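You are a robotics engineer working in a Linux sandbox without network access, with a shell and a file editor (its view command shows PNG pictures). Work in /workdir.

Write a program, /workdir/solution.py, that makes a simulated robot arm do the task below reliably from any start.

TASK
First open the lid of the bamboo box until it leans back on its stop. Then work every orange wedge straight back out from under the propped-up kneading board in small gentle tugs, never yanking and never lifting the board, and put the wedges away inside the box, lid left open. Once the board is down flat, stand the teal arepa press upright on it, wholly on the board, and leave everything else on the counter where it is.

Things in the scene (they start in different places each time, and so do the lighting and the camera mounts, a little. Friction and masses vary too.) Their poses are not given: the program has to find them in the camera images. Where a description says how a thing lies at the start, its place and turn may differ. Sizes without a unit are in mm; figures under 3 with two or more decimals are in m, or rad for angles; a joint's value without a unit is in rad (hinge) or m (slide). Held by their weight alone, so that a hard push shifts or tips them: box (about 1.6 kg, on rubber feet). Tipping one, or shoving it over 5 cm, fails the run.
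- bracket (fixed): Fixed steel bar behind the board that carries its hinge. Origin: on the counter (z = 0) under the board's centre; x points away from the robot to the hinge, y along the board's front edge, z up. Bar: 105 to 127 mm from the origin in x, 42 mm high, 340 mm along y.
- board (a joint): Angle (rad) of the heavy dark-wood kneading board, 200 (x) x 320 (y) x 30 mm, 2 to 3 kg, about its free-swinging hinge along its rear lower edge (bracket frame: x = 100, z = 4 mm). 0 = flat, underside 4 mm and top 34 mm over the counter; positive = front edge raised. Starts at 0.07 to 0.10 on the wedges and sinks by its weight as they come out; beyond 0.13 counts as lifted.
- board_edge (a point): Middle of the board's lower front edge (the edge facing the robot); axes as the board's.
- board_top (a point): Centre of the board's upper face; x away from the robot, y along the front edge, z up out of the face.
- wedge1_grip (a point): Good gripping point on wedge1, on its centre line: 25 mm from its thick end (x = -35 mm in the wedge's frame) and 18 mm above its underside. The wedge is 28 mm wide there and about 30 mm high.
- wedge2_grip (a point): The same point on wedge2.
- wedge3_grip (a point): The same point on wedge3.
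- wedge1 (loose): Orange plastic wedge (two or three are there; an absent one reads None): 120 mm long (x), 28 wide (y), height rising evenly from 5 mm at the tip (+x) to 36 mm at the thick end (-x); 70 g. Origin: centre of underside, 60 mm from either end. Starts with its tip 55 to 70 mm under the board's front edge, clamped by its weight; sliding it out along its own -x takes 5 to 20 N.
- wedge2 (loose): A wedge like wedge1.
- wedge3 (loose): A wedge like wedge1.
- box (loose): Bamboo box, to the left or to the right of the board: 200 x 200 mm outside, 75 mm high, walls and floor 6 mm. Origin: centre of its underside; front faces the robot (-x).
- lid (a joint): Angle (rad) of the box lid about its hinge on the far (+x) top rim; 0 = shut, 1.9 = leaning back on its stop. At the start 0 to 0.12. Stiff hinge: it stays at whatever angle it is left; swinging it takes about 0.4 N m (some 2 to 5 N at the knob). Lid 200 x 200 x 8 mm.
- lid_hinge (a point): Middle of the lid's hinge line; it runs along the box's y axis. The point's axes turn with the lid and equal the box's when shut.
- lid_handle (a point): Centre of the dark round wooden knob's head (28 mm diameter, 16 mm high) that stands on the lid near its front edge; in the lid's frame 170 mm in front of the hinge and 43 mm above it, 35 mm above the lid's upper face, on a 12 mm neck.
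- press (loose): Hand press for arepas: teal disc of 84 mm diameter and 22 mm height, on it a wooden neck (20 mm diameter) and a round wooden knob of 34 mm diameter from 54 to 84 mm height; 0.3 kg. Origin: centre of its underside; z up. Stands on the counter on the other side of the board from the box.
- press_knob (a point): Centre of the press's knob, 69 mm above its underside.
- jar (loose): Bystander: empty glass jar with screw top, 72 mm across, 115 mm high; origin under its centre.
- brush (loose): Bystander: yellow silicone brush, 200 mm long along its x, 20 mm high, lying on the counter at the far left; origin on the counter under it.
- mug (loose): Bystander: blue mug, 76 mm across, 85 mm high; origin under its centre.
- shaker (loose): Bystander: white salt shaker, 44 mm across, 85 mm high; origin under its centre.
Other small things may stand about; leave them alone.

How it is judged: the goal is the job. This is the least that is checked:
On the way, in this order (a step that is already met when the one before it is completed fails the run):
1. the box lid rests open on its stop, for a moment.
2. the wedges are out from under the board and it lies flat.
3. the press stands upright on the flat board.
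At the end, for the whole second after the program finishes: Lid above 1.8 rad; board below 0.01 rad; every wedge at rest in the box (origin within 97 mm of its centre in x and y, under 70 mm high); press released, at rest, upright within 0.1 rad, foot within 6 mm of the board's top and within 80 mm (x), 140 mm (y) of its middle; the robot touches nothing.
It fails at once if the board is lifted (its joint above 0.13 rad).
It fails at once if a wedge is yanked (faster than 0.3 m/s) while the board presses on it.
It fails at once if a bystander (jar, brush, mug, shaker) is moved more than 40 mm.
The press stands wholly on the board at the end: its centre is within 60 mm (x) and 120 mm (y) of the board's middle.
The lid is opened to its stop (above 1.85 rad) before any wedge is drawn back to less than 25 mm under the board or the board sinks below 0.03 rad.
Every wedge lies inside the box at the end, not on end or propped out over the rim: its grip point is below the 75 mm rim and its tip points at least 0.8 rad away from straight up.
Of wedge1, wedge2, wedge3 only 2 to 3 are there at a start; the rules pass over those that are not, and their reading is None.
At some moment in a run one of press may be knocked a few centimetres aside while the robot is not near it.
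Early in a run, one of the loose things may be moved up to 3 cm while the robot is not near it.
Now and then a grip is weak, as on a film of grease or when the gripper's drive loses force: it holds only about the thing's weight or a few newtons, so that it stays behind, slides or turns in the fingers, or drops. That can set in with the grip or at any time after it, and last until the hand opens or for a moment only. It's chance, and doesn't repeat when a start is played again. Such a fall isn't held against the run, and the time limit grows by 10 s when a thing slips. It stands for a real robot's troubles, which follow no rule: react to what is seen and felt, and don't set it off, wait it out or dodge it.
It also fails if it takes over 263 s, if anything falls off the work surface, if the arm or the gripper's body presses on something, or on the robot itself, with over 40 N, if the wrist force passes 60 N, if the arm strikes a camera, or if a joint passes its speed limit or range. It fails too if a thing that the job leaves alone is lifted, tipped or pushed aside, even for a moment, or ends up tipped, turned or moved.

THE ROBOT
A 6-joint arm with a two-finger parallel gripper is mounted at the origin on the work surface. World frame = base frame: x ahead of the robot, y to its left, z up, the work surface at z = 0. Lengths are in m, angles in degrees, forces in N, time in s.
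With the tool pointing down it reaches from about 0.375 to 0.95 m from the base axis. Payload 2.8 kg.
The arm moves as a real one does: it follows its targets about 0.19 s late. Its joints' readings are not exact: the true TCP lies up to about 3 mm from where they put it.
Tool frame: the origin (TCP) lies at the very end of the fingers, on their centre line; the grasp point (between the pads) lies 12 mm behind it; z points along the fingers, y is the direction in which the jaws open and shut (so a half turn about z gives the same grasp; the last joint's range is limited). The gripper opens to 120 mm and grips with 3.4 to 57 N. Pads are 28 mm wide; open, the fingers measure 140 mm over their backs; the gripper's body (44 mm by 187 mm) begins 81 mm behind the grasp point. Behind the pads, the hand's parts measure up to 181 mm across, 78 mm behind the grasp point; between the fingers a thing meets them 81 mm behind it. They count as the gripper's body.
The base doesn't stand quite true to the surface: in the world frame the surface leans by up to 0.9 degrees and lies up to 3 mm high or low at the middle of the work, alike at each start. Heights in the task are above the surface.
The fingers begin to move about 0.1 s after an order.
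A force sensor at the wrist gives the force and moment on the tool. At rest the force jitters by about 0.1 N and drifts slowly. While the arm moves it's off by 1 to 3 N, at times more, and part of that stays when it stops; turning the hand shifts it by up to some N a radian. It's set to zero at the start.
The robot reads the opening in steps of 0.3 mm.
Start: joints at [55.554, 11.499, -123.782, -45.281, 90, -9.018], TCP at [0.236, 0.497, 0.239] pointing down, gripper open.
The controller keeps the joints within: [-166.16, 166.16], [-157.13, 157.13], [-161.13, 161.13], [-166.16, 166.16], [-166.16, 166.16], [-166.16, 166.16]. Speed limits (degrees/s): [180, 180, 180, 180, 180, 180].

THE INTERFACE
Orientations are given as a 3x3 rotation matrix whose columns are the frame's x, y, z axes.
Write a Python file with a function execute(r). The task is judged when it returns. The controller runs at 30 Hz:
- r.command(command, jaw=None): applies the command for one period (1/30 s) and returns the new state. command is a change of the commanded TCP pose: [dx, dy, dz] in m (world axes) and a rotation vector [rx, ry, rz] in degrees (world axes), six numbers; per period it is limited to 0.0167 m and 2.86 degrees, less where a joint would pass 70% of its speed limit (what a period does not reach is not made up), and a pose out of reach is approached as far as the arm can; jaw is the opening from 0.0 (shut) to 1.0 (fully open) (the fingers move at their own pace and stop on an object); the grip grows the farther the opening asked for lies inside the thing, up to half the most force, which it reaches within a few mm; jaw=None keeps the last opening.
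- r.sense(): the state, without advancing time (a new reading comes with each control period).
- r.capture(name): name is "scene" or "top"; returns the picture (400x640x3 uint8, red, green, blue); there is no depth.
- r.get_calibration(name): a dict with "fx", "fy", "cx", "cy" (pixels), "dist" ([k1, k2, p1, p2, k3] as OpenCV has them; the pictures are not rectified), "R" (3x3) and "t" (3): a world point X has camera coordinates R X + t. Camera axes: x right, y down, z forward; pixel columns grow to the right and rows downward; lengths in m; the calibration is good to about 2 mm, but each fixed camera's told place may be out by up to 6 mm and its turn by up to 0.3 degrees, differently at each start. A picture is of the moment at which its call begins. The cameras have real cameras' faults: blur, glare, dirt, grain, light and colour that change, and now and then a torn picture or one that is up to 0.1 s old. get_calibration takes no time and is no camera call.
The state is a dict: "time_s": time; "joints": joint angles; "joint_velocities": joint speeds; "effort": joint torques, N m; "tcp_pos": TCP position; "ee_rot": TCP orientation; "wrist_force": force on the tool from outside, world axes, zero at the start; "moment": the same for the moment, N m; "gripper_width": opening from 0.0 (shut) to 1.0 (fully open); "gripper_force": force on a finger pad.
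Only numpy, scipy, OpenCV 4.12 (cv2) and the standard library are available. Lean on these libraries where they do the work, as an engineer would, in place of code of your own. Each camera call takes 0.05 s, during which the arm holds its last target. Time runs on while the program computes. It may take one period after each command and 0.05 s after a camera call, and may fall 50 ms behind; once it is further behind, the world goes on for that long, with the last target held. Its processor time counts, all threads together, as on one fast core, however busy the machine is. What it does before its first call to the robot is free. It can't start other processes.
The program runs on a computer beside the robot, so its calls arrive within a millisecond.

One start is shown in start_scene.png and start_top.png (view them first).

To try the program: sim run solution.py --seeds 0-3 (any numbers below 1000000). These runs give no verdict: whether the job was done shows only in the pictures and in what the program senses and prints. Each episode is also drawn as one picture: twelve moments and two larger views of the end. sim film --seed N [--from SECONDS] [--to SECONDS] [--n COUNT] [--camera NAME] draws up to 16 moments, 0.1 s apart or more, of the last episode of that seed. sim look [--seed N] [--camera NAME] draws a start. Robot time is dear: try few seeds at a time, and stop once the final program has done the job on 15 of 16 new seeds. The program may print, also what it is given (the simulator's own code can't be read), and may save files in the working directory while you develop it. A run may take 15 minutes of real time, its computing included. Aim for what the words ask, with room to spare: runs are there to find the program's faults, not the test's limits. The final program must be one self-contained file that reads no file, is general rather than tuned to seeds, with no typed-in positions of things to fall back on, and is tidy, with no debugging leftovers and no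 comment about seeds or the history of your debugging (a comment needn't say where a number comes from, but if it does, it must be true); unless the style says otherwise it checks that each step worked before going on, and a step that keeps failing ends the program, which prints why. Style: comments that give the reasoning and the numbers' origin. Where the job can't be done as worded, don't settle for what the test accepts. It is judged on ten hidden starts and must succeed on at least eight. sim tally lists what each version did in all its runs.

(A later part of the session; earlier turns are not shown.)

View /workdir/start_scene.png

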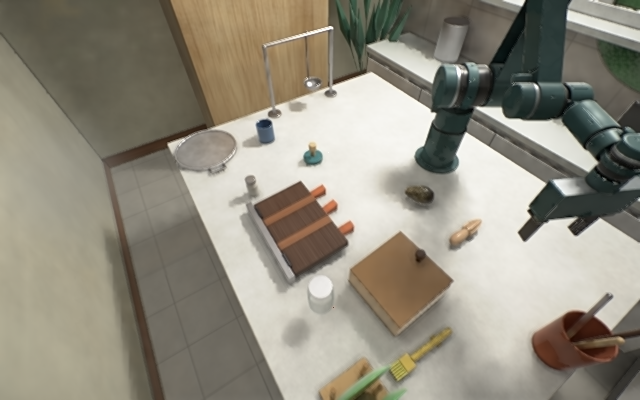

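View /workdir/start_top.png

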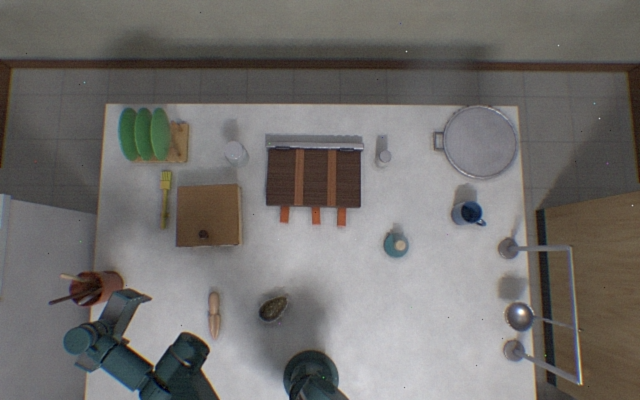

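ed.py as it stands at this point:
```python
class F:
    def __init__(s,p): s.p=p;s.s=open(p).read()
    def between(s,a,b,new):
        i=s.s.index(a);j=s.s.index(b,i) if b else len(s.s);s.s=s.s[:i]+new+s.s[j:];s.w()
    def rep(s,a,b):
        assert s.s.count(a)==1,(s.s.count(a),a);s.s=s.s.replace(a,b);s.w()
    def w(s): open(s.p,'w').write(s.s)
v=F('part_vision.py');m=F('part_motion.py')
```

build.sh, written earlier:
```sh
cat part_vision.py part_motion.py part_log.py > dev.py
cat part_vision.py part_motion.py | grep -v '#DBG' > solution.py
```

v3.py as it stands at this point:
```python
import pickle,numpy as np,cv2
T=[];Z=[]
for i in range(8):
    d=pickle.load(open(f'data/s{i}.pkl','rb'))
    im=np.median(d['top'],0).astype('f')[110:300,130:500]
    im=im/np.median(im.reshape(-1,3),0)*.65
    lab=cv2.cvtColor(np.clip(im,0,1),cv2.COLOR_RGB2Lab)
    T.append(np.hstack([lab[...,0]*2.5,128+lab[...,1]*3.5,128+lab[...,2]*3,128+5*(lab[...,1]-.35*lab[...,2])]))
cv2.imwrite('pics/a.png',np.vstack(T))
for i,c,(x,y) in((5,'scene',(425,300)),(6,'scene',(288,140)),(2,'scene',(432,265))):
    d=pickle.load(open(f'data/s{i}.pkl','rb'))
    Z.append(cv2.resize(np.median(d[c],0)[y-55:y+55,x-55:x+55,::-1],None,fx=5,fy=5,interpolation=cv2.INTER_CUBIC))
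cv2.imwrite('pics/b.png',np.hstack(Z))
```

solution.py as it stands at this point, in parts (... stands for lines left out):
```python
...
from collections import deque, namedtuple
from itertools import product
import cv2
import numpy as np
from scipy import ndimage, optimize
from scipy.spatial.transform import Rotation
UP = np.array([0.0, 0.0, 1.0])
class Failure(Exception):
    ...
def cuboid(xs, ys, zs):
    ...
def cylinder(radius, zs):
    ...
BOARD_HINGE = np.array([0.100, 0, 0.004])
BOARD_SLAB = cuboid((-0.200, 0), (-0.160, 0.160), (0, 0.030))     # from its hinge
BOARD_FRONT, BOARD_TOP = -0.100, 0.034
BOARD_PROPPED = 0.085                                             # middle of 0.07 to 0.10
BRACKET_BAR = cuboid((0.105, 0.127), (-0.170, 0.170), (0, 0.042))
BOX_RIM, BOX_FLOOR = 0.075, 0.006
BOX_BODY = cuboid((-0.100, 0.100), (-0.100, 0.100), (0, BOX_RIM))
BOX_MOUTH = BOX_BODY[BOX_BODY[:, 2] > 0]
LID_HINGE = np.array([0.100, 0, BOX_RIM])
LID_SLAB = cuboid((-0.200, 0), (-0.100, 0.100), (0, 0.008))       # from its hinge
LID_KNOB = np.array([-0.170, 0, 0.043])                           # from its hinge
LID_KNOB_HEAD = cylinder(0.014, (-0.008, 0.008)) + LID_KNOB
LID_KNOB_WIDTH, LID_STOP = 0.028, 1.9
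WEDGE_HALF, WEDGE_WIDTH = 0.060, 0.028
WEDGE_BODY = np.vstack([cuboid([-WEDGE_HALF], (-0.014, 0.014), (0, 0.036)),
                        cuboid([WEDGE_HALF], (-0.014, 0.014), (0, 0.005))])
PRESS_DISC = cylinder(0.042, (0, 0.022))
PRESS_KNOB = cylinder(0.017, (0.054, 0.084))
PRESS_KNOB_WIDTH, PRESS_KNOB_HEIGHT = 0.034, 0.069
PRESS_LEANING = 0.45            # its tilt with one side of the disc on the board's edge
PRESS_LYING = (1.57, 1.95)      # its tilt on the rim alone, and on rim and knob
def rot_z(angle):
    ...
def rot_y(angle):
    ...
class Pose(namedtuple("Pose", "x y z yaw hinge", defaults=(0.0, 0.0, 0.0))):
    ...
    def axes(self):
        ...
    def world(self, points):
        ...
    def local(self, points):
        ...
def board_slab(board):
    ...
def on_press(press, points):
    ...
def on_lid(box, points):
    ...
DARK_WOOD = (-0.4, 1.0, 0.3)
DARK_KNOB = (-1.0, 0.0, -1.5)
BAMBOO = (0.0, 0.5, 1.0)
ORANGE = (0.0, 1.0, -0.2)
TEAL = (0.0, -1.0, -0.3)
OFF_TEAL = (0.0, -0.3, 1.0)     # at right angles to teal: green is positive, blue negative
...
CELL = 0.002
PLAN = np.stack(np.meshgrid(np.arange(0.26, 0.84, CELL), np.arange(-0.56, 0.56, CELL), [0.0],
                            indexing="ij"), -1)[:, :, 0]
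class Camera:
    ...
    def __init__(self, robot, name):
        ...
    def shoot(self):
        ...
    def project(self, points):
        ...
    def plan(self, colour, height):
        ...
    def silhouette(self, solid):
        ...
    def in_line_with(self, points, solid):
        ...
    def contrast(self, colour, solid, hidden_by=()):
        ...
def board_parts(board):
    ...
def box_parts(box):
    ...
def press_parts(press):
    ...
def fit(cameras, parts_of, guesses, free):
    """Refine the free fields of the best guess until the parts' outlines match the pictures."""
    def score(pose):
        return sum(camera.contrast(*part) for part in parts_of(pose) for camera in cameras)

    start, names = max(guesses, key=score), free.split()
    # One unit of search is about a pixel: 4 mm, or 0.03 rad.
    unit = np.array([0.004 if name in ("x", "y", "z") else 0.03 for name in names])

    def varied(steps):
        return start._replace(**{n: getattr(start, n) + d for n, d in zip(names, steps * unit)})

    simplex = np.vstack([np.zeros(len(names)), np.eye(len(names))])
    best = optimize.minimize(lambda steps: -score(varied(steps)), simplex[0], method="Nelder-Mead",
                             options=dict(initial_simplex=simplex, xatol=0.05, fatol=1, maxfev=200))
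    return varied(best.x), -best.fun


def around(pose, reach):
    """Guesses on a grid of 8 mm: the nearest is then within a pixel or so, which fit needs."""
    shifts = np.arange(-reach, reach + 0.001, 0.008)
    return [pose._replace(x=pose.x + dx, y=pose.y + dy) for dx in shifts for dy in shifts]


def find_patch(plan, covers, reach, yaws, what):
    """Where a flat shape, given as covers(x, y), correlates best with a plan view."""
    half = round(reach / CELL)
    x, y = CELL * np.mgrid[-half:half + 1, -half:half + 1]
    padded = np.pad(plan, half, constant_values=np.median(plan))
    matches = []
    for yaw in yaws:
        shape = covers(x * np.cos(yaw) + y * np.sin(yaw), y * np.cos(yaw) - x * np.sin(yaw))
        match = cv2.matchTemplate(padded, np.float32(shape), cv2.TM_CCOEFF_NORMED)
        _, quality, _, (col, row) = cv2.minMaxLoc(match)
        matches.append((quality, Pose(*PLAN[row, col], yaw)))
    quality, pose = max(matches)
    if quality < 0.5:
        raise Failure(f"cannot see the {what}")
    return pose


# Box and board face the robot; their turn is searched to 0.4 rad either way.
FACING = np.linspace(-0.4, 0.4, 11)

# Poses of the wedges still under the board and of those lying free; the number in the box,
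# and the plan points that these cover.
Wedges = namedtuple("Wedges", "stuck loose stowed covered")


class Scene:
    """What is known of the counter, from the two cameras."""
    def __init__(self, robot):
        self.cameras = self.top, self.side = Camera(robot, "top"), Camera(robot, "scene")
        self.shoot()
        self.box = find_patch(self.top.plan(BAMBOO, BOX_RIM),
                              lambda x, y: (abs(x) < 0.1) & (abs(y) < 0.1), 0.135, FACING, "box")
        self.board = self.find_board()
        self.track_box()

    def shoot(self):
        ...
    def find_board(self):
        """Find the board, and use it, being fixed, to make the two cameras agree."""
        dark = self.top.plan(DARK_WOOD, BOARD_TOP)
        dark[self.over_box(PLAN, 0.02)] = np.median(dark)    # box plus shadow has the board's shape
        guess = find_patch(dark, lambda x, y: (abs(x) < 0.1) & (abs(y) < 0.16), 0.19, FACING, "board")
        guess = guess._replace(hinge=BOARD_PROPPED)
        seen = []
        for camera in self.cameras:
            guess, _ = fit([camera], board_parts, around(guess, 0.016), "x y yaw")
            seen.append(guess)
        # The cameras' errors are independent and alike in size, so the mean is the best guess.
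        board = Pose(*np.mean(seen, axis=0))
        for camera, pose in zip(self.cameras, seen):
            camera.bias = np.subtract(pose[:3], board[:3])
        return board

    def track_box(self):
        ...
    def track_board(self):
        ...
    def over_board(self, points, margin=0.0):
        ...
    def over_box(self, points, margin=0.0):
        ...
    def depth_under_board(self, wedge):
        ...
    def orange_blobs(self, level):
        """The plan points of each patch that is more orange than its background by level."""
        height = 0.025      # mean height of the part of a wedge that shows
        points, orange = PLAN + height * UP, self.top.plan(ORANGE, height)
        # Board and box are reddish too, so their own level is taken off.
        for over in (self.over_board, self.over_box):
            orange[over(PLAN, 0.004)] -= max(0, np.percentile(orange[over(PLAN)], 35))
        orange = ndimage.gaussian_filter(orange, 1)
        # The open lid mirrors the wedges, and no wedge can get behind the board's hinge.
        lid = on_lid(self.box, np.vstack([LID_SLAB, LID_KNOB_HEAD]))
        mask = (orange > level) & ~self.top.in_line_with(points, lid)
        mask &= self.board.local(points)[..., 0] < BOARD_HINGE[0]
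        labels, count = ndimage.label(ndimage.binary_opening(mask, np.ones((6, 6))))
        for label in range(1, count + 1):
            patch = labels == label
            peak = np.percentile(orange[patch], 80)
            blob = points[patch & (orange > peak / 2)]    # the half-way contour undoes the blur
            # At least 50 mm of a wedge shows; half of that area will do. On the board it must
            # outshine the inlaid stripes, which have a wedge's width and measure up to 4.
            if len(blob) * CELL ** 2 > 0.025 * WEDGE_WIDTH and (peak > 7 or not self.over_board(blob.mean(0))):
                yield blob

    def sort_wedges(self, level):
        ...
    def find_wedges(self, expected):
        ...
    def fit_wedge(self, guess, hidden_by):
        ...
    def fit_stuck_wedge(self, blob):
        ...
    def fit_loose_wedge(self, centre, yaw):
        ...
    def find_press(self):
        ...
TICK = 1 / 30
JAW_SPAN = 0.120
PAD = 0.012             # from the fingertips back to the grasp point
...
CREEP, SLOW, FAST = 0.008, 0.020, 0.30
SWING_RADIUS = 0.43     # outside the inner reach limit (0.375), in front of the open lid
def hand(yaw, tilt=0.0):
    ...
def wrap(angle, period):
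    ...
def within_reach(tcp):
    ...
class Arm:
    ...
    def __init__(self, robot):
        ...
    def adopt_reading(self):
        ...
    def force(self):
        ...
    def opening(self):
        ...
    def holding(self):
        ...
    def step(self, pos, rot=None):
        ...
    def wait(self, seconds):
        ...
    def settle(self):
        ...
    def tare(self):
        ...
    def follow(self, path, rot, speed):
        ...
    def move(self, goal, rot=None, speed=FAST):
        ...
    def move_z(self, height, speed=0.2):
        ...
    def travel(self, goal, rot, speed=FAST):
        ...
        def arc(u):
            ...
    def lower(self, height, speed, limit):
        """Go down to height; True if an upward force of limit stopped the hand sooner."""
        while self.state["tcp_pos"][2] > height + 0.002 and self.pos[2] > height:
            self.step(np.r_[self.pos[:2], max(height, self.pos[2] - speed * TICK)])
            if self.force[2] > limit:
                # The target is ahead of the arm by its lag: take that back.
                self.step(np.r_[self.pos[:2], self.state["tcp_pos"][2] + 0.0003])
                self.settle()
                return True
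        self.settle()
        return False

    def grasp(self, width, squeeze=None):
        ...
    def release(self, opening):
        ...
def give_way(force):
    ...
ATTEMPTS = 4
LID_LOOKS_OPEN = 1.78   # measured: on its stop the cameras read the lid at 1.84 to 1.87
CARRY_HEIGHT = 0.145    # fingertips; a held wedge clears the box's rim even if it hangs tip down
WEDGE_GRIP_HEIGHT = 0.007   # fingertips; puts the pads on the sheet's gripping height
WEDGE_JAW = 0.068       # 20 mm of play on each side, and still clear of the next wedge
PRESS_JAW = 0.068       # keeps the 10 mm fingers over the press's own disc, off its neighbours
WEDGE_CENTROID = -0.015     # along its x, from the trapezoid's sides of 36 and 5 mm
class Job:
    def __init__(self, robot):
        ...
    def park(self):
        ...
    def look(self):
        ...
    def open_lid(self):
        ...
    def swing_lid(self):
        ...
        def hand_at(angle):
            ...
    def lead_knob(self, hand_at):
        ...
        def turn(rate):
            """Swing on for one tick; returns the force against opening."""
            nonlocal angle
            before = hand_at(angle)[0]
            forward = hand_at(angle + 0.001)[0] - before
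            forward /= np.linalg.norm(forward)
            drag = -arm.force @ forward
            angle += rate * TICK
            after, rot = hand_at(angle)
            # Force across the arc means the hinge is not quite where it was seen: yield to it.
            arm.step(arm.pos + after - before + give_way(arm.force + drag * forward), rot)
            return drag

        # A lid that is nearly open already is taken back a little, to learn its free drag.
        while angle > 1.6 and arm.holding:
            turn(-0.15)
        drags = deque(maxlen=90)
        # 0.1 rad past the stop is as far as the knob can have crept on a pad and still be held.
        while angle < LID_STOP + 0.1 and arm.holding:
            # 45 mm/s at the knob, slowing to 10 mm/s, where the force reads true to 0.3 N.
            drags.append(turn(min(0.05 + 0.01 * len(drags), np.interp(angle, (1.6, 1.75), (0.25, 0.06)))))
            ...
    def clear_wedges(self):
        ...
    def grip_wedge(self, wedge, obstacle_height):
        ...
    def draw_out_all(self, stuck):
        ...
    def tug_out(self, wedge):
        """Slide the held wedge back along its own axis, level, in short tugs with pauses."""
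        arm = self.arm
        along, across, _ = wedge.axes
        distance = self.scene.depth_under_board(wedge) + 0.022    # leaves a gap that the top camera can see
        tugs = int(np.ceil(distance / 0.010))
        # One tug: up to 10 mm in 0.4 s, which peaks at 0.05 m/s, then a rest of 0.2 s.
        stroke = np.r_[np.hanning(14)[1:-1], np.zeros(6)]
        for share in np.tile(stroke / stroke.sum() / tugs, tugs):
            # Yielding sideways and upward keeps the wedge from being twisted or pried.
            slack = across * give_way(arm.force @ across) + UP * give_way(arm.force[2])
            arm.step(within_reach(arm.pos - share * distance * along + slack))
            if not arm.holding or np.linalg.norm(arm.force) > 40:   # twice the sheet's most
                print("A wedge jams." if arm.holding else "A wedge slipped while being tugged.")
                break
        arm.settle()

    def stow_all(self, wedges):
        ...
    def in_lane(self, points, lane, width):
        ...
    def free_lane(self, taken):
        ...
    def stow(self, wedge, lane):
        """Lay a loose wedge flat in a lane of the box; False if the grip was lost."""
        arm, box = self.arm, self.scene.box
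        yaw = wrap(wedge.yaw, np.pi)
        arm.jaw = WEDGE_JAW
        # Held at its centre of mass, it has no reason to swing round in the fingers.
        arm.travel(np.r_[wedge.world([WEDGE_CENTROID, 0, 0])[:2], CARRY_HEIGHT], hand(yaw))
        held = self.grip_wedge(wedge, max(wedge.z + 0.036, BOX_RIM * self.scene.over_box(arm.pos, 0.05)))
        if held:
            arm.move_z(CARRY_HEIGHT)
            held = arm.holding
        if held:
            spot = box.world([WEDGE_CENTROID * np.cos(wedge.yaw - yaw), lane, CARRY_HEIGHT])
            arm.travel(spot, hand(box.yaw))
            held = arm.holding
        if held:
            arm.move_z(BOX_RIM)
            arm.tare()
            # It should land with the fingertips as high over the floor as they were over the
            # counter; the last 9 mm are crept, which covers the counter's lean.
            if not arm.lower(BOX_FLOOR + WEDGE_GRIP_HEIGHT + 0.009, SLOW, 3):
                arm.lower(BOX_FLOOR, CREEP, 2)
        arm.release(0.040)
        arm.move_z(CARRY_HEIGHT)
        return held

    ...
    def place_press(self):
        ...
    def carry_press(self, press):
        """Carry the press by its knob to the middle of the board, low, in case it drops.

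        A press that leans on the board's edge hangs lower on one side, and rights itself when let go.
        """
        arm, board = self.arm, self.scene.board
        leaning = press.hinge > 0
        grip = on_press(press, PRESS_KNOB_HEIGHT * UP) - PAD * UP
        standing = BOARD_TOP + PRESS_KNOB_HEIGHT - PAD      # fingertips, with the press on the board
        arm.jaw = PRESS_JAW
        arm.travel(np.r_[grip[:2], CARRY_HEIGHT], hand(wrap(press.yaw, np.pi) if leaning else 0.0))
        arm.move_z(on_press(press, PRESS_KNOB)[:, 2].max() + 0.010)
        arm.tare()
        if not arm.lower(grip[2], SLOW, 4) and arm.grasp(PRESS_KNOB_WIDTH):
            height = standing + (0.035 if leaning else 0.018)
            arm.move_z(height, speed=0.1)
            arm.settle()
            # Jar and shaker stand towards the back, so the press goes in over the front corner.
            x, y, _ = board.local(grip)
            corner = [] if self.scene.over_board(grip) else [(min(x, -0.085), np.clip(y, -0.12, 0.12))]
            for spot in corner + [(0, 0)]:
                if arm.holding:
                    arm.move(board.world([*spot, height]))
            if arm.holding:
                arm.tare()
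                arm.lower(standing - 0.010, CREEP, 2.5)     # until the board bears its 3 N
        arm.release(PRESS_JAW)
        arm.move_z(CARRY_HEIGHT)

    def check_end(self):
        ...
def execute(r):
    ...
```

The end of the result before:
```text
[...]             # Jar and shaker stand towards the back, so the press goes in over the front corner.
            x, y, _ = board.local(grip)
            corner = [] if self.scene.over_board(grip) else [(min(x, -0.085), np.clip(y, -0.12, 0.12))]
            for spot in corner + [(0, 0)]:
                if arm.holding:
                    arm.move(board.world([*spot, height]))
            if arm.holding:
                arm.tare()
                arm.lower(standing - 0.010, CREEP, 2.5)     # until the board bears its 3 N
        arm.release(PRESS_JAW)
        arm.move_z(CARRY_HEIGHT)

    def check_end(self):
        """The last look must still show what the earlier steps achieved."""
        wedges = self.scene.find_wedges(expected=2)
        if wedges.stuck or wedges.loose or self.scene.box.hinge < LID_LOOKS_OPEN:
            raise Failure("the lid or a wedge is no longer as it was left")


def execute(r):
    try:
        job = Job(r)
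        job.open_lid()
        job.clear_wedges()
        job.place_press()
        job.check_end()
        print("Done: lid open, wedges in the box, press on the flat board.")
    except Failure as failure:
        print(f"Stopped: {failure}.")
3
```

```bash
cd /workdir; python3 - <<'E'
from ed import *
v.between("def find_patch","        match = cv2",'''def find_rectangle(plan, half_x, half_y, what):
    """Where a rectangle in a 3 cm margin of counter correlates best with a plan view."""
    half = round((max(half_x, half_y) + 0.032) / CELL)
    cells = CELL * np.stack(np.mgrid[-half:half + 1, -half:half + 1], -1)
    padded = np.pad(plan, half, constant_values=np.median(plan))
    matches = []
    for yaw in np.linspace(-0.4, 0.4, 11):      # box and board roughly face the robot
        shape = np.all(abs(cells @ rot_z(yaw)[:2, :2]) < (half_x, half_y), -1)
''')
v.rep("    if quality < 0.5:\n","    if quality < 0.5:       # measured on true matches: 0.78 and more\n")
v.between("# Box and board face the robot;","# Poses of the wedges","")
v.between("        self.box = find_patch","        self.board = self.find_board",'''        self.box = find_rectangle(self.top.plan(BAMBOO, BOX_RIM), 0.100, 0.100, "box")
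''')
v.between("        guess = find_patch(dark","        seen = []",'''        guess = find_rectangle(dark, 0.100, 0.160, "board")._replace(hinge=BOARD_PROPPED)
''')
v.rep('''self.cameras = self.top, self.side = Camera(robot, "top"), Camera(robot, "scene")''','''self.top = Camera(robot, "top")
        self.cameras = self.top, Camera(robot, "scene")''')
v.rep('name in ("x", "y", "z")','name in ("x", "y")')
v.rep('''            if len(blob) * CELL ** 2 > 0.025 * WEDGE_WIDTH and (peak > 7 or not self.over_board(blob.mean(0))):''','''            stripe = peak <= 7 and self.over_board(blob.mean(0))
            if len(blob) * CELL ** 2 > 0.025 * WEDGE_WIDTH and not stripe:''')
m.rep('''        """Go down to height; True if an upward force of limit stopped the hand sooner."""
''','''        """Go down to height; True if stopped sooner, by an upward force of limit or a lost load."""
        loaded = self.holding
''')
m.rep("            if self.force[2] > limit:","            if self.force[2] > limit or (loaded and not self.holding):")
m.rep("                arm.lower(BOX_FLOOR, CREEP, 2)\n","                arm.lower(BOX_FLOOR, CREEP, 2)\n            held = arm.holding\n")
m.rep("            height = standing + (0.035 if leaning else 0.018)\n","            # The knob can slide 27 mm before it leaves the pads; the disc clears the board even then.\n            height = standing + (0.045 if leaning else 0.030)\n")
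m.rep("            drags.append(turn(min(0.05 + 0.01 * len(drags), np.interp(angle, (1.6, 1.75), (0.25, 0.06)))))","            rate = np.interp(angle, (1.6, 1.75), (0.25, 0.06))\n            drags.append(turn(min(rate, 0.05 + 0.01 * len(drags))))     # with a soft start")
m.rep("+ 0.022    # leaves a gap that the top camera can see","+ 0.022    # leaves a gap that can be seen")
E
sh build.sh; time sim run solution.py --seeds 100-103
```

```text
seed 100: ran (142.28 s, 2.92 s of it while the program computed)
  peaks (forces smoothed over 0.04 s; joint_speed as a share of its limit): {'wrist_N': 10.01, 'joint_speed': 0.39}
  printed:
    A wedge slipped while being tugged.
    Done: lid open, wedges in the box, press on the flat board.
seed 101: ran (122.83 s, 2.3 s of it while the program computed)
  peaks (forces smoothed over 0.04 s; joint_speed as a share of its limit): {'wrist_N': 10.04, 'joint_speed': 0.38}
  printed:
    Done: lid open, wedges in the box, press on the flat board.
seed 102: ran (168.02 s, 3.08 s of it while the program computed)
  peaks (forces smoothed over 0.04 s; joint_speed as a share of its limit): {'wrist_N': 10.86, 'joint_speed': 0.35}
  printed:
    A wedge slipped while being tugged.
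    Done: lid open, wedges in the box, press on the flat board.
seed 103: ran (157.62 s, 2.38 s of it while the program computed)
  peaks (forces smoothed over 0.04 s; joint_speed as a share of its limit): {'wrist_N': 11.71, 'joint_speed': 0.34}
  printed:
    Done: lid open, wedges in the box, press on the flat board.
seed 100 drawn, picture: /workdir/pics/film_23_100.png
seed 101 drawn, picture: /workdir/pics/film_23_101.png
seed 102 drawn, picture: /workdir/pics/film_23_102.png
seed 103 drawn, picture: /workdir/pics/film_23_103.png
4 run

real	4m38.253s
user	0m0.058s
sys	0m0.005s
```

```bash
cd /workdir; cat > ends.py <<'E'
import sys,glob,cv2,numpy as np,os
T=[]
for s in sys.argv[1:]:
    im=cv2.imread(max(glob.glob(f'pics/film_*_{s}.png'),key=os.path.getmtime))
    t=cv2.resize(np.hstack([im[770:1090,50:540],im[770:1090,760:1080]]),None,fx=1.2,fy=1.2,interpolation=cv2.INTER_CUBIC);cv2.putText(t,s,(5,25),0,.8,(0,255,255),2);T.append(t)
cv2.imwrite('pics/a.png',np.vstack([np.hstack(T[i:i+2]) for i in range(0,len(T),2)]))
E
python3 ends.py 100 101 102 103
```

View /workdir/pics/a.png

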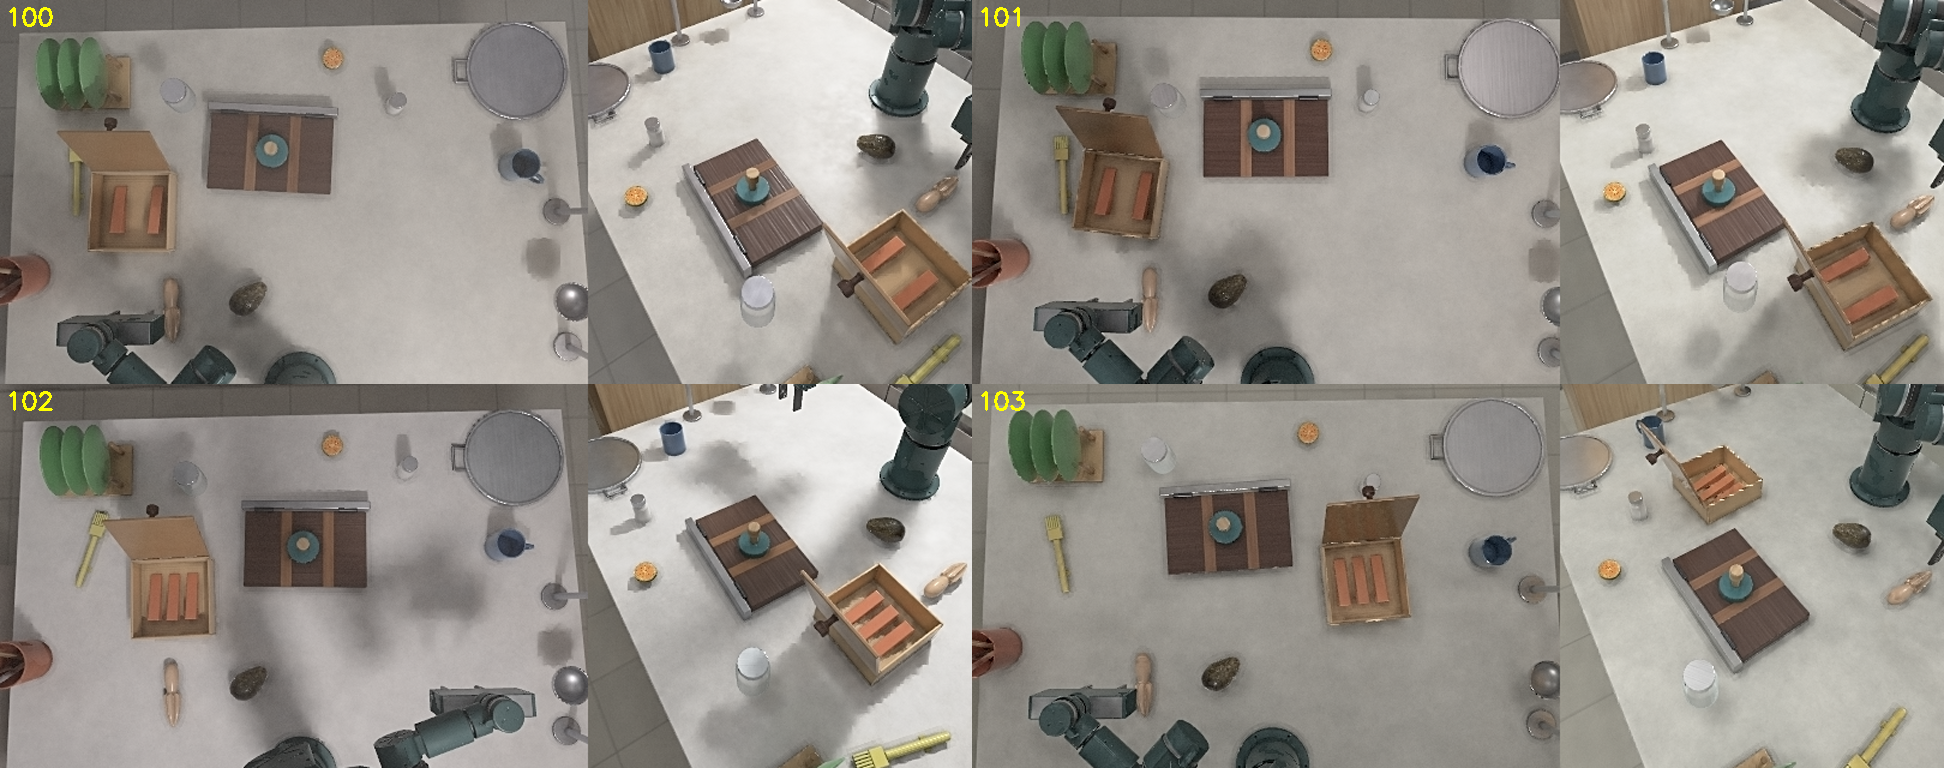

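```bash
cd /workdir; sim run solution.py --seeds 104-109; python3 ends.py 104 105 106 107 108 109; sim tally
```

View /workdir/pics/a.png

```text
seed 104: ran (175.24 s, 3.01 s of it while the program computed)
  peaks (forces smoothed over 0.04 s; joint_speed as a share of its limit): {'wrist_N': 10.83, 'joint_speed': 0.38}
  printed:
    A wedge was missed or dropped on the way to the box.
    Done: lid open, wedges in the box, press on the flat board.
seed 105: ran (121.2 s, 2.2 s of it while the program computed)
  peaks (forces smoothed over 0.04 s; joint_speed as a share of its limit): {'wrist_N': 9.94, 'joint_speed': 0.39}
  printed:
    Done: lid open, wedges in the box, press on the flat board.
seed 106: ran (141.39 s, 3.96 s of it while the program computed)
  peaks (forces smoothed over 0.04 s; joint_speed as a share of its limit): {'wrist_N': 10.0, 'joint_speed': 0.38}
  printed:
    The press is not standing well inside the board yet.
    The press is not standing well inside the board yet.
    The press is not standing well inside the board yet.
    The press is not standing well inside the board yet.
    Stopped: the press does not stay on the board.
seed 107: ran (154.42 s, 3.02 s of it while the program computed)
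  peaks (forces smoothed over 0.04 s; joint_speed as a share of its limit): {'wrist_N': 18.31, 'joint_speed': 0.41}
  printed:
    Stopped: only 2 of 3 wedges can be seen.
seed 108: ran (142.52 s, 2.88 s of it while the program computed)
  peaks (forces smoothed over 0.04 s; joint_speed as a share of its limit): {'wrist_N': 9.89, 'joint_speed': 0.39}
  printed:
    A wedge slipped while being tugged.
    Done: lid open, wedges in the box, press on the flat board.
seed 109: ran (169.39 s, 2.62 s of it while the program computed)
  peaks (forces smoothed over 0.04 s; joint_speed as a share of its limit): {'wrist_N': 12.81, 'joint_speed': 0.35}
  printed:
    The lid is not on its stop yet (seen at 0.06 rad).
    Done: lid open, wedges in the box, press on the flat board.
seed 104 drawn, picture: /workdir/pics/film_29_104.png
seed 105 drawn, picture: /workdir/pics/film_29_105.png
seed 106 drawn, picture: /workdir/pics/film_29_106.png
seed 107 drawn, picture: /workdir/pics/film_29_107.png
seed 108 drawn, picture: /workdir/pics/film_29_108.png
seed 109 drawn, picture: /workdir/pics/film_29_109.png
6 run
version 1, probe.py: 8 runs, on seeds 0-7; peak wrist force 1 N, highest fall 0 mm, largest shift of a thing to be left alone 0 mm
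version 2, probe2.py: 1 runs, on seeds 0; peak wrist force 30 N, highest fall 0 mm, largest shift of a thing to be left alone 0 mm
version 3, dev.py: 1 runs, on seeds 1; peak wrist force 10 N, highest fall 0 mm, largest shift of a thing to be left alone 0 mm
version 4, dev.py: 4 runs, on seeds 0,2,6-7; peak wrist force 13 N, highest fall 0 mm, largest shift of a thing to be left alone 0 mm
version 5, fault.py: 2 runs, on seeds 2,10; peak wrist force 14 N, highest fall 70 mm, largest shift of a thing to be left alone 0 mm
version 6, tip.py: 2 runs, on seeds 4,6; peak wrist force 61 N, highest fall 5 mm, largest shift of a thing to be left alone 0 mm
version 7, tip.py: 1 runs, on seeds 6; peak wrist force 5 N, highest fall 6 mm, largest shift of a thing to be left alone 0 mm
version 8, solution.py as it stands: 10 runs, on seeds 100-109; peak wrist force 18 N, highest fall 1 mm, largest shift of a thing to be left alone 8 mm
```

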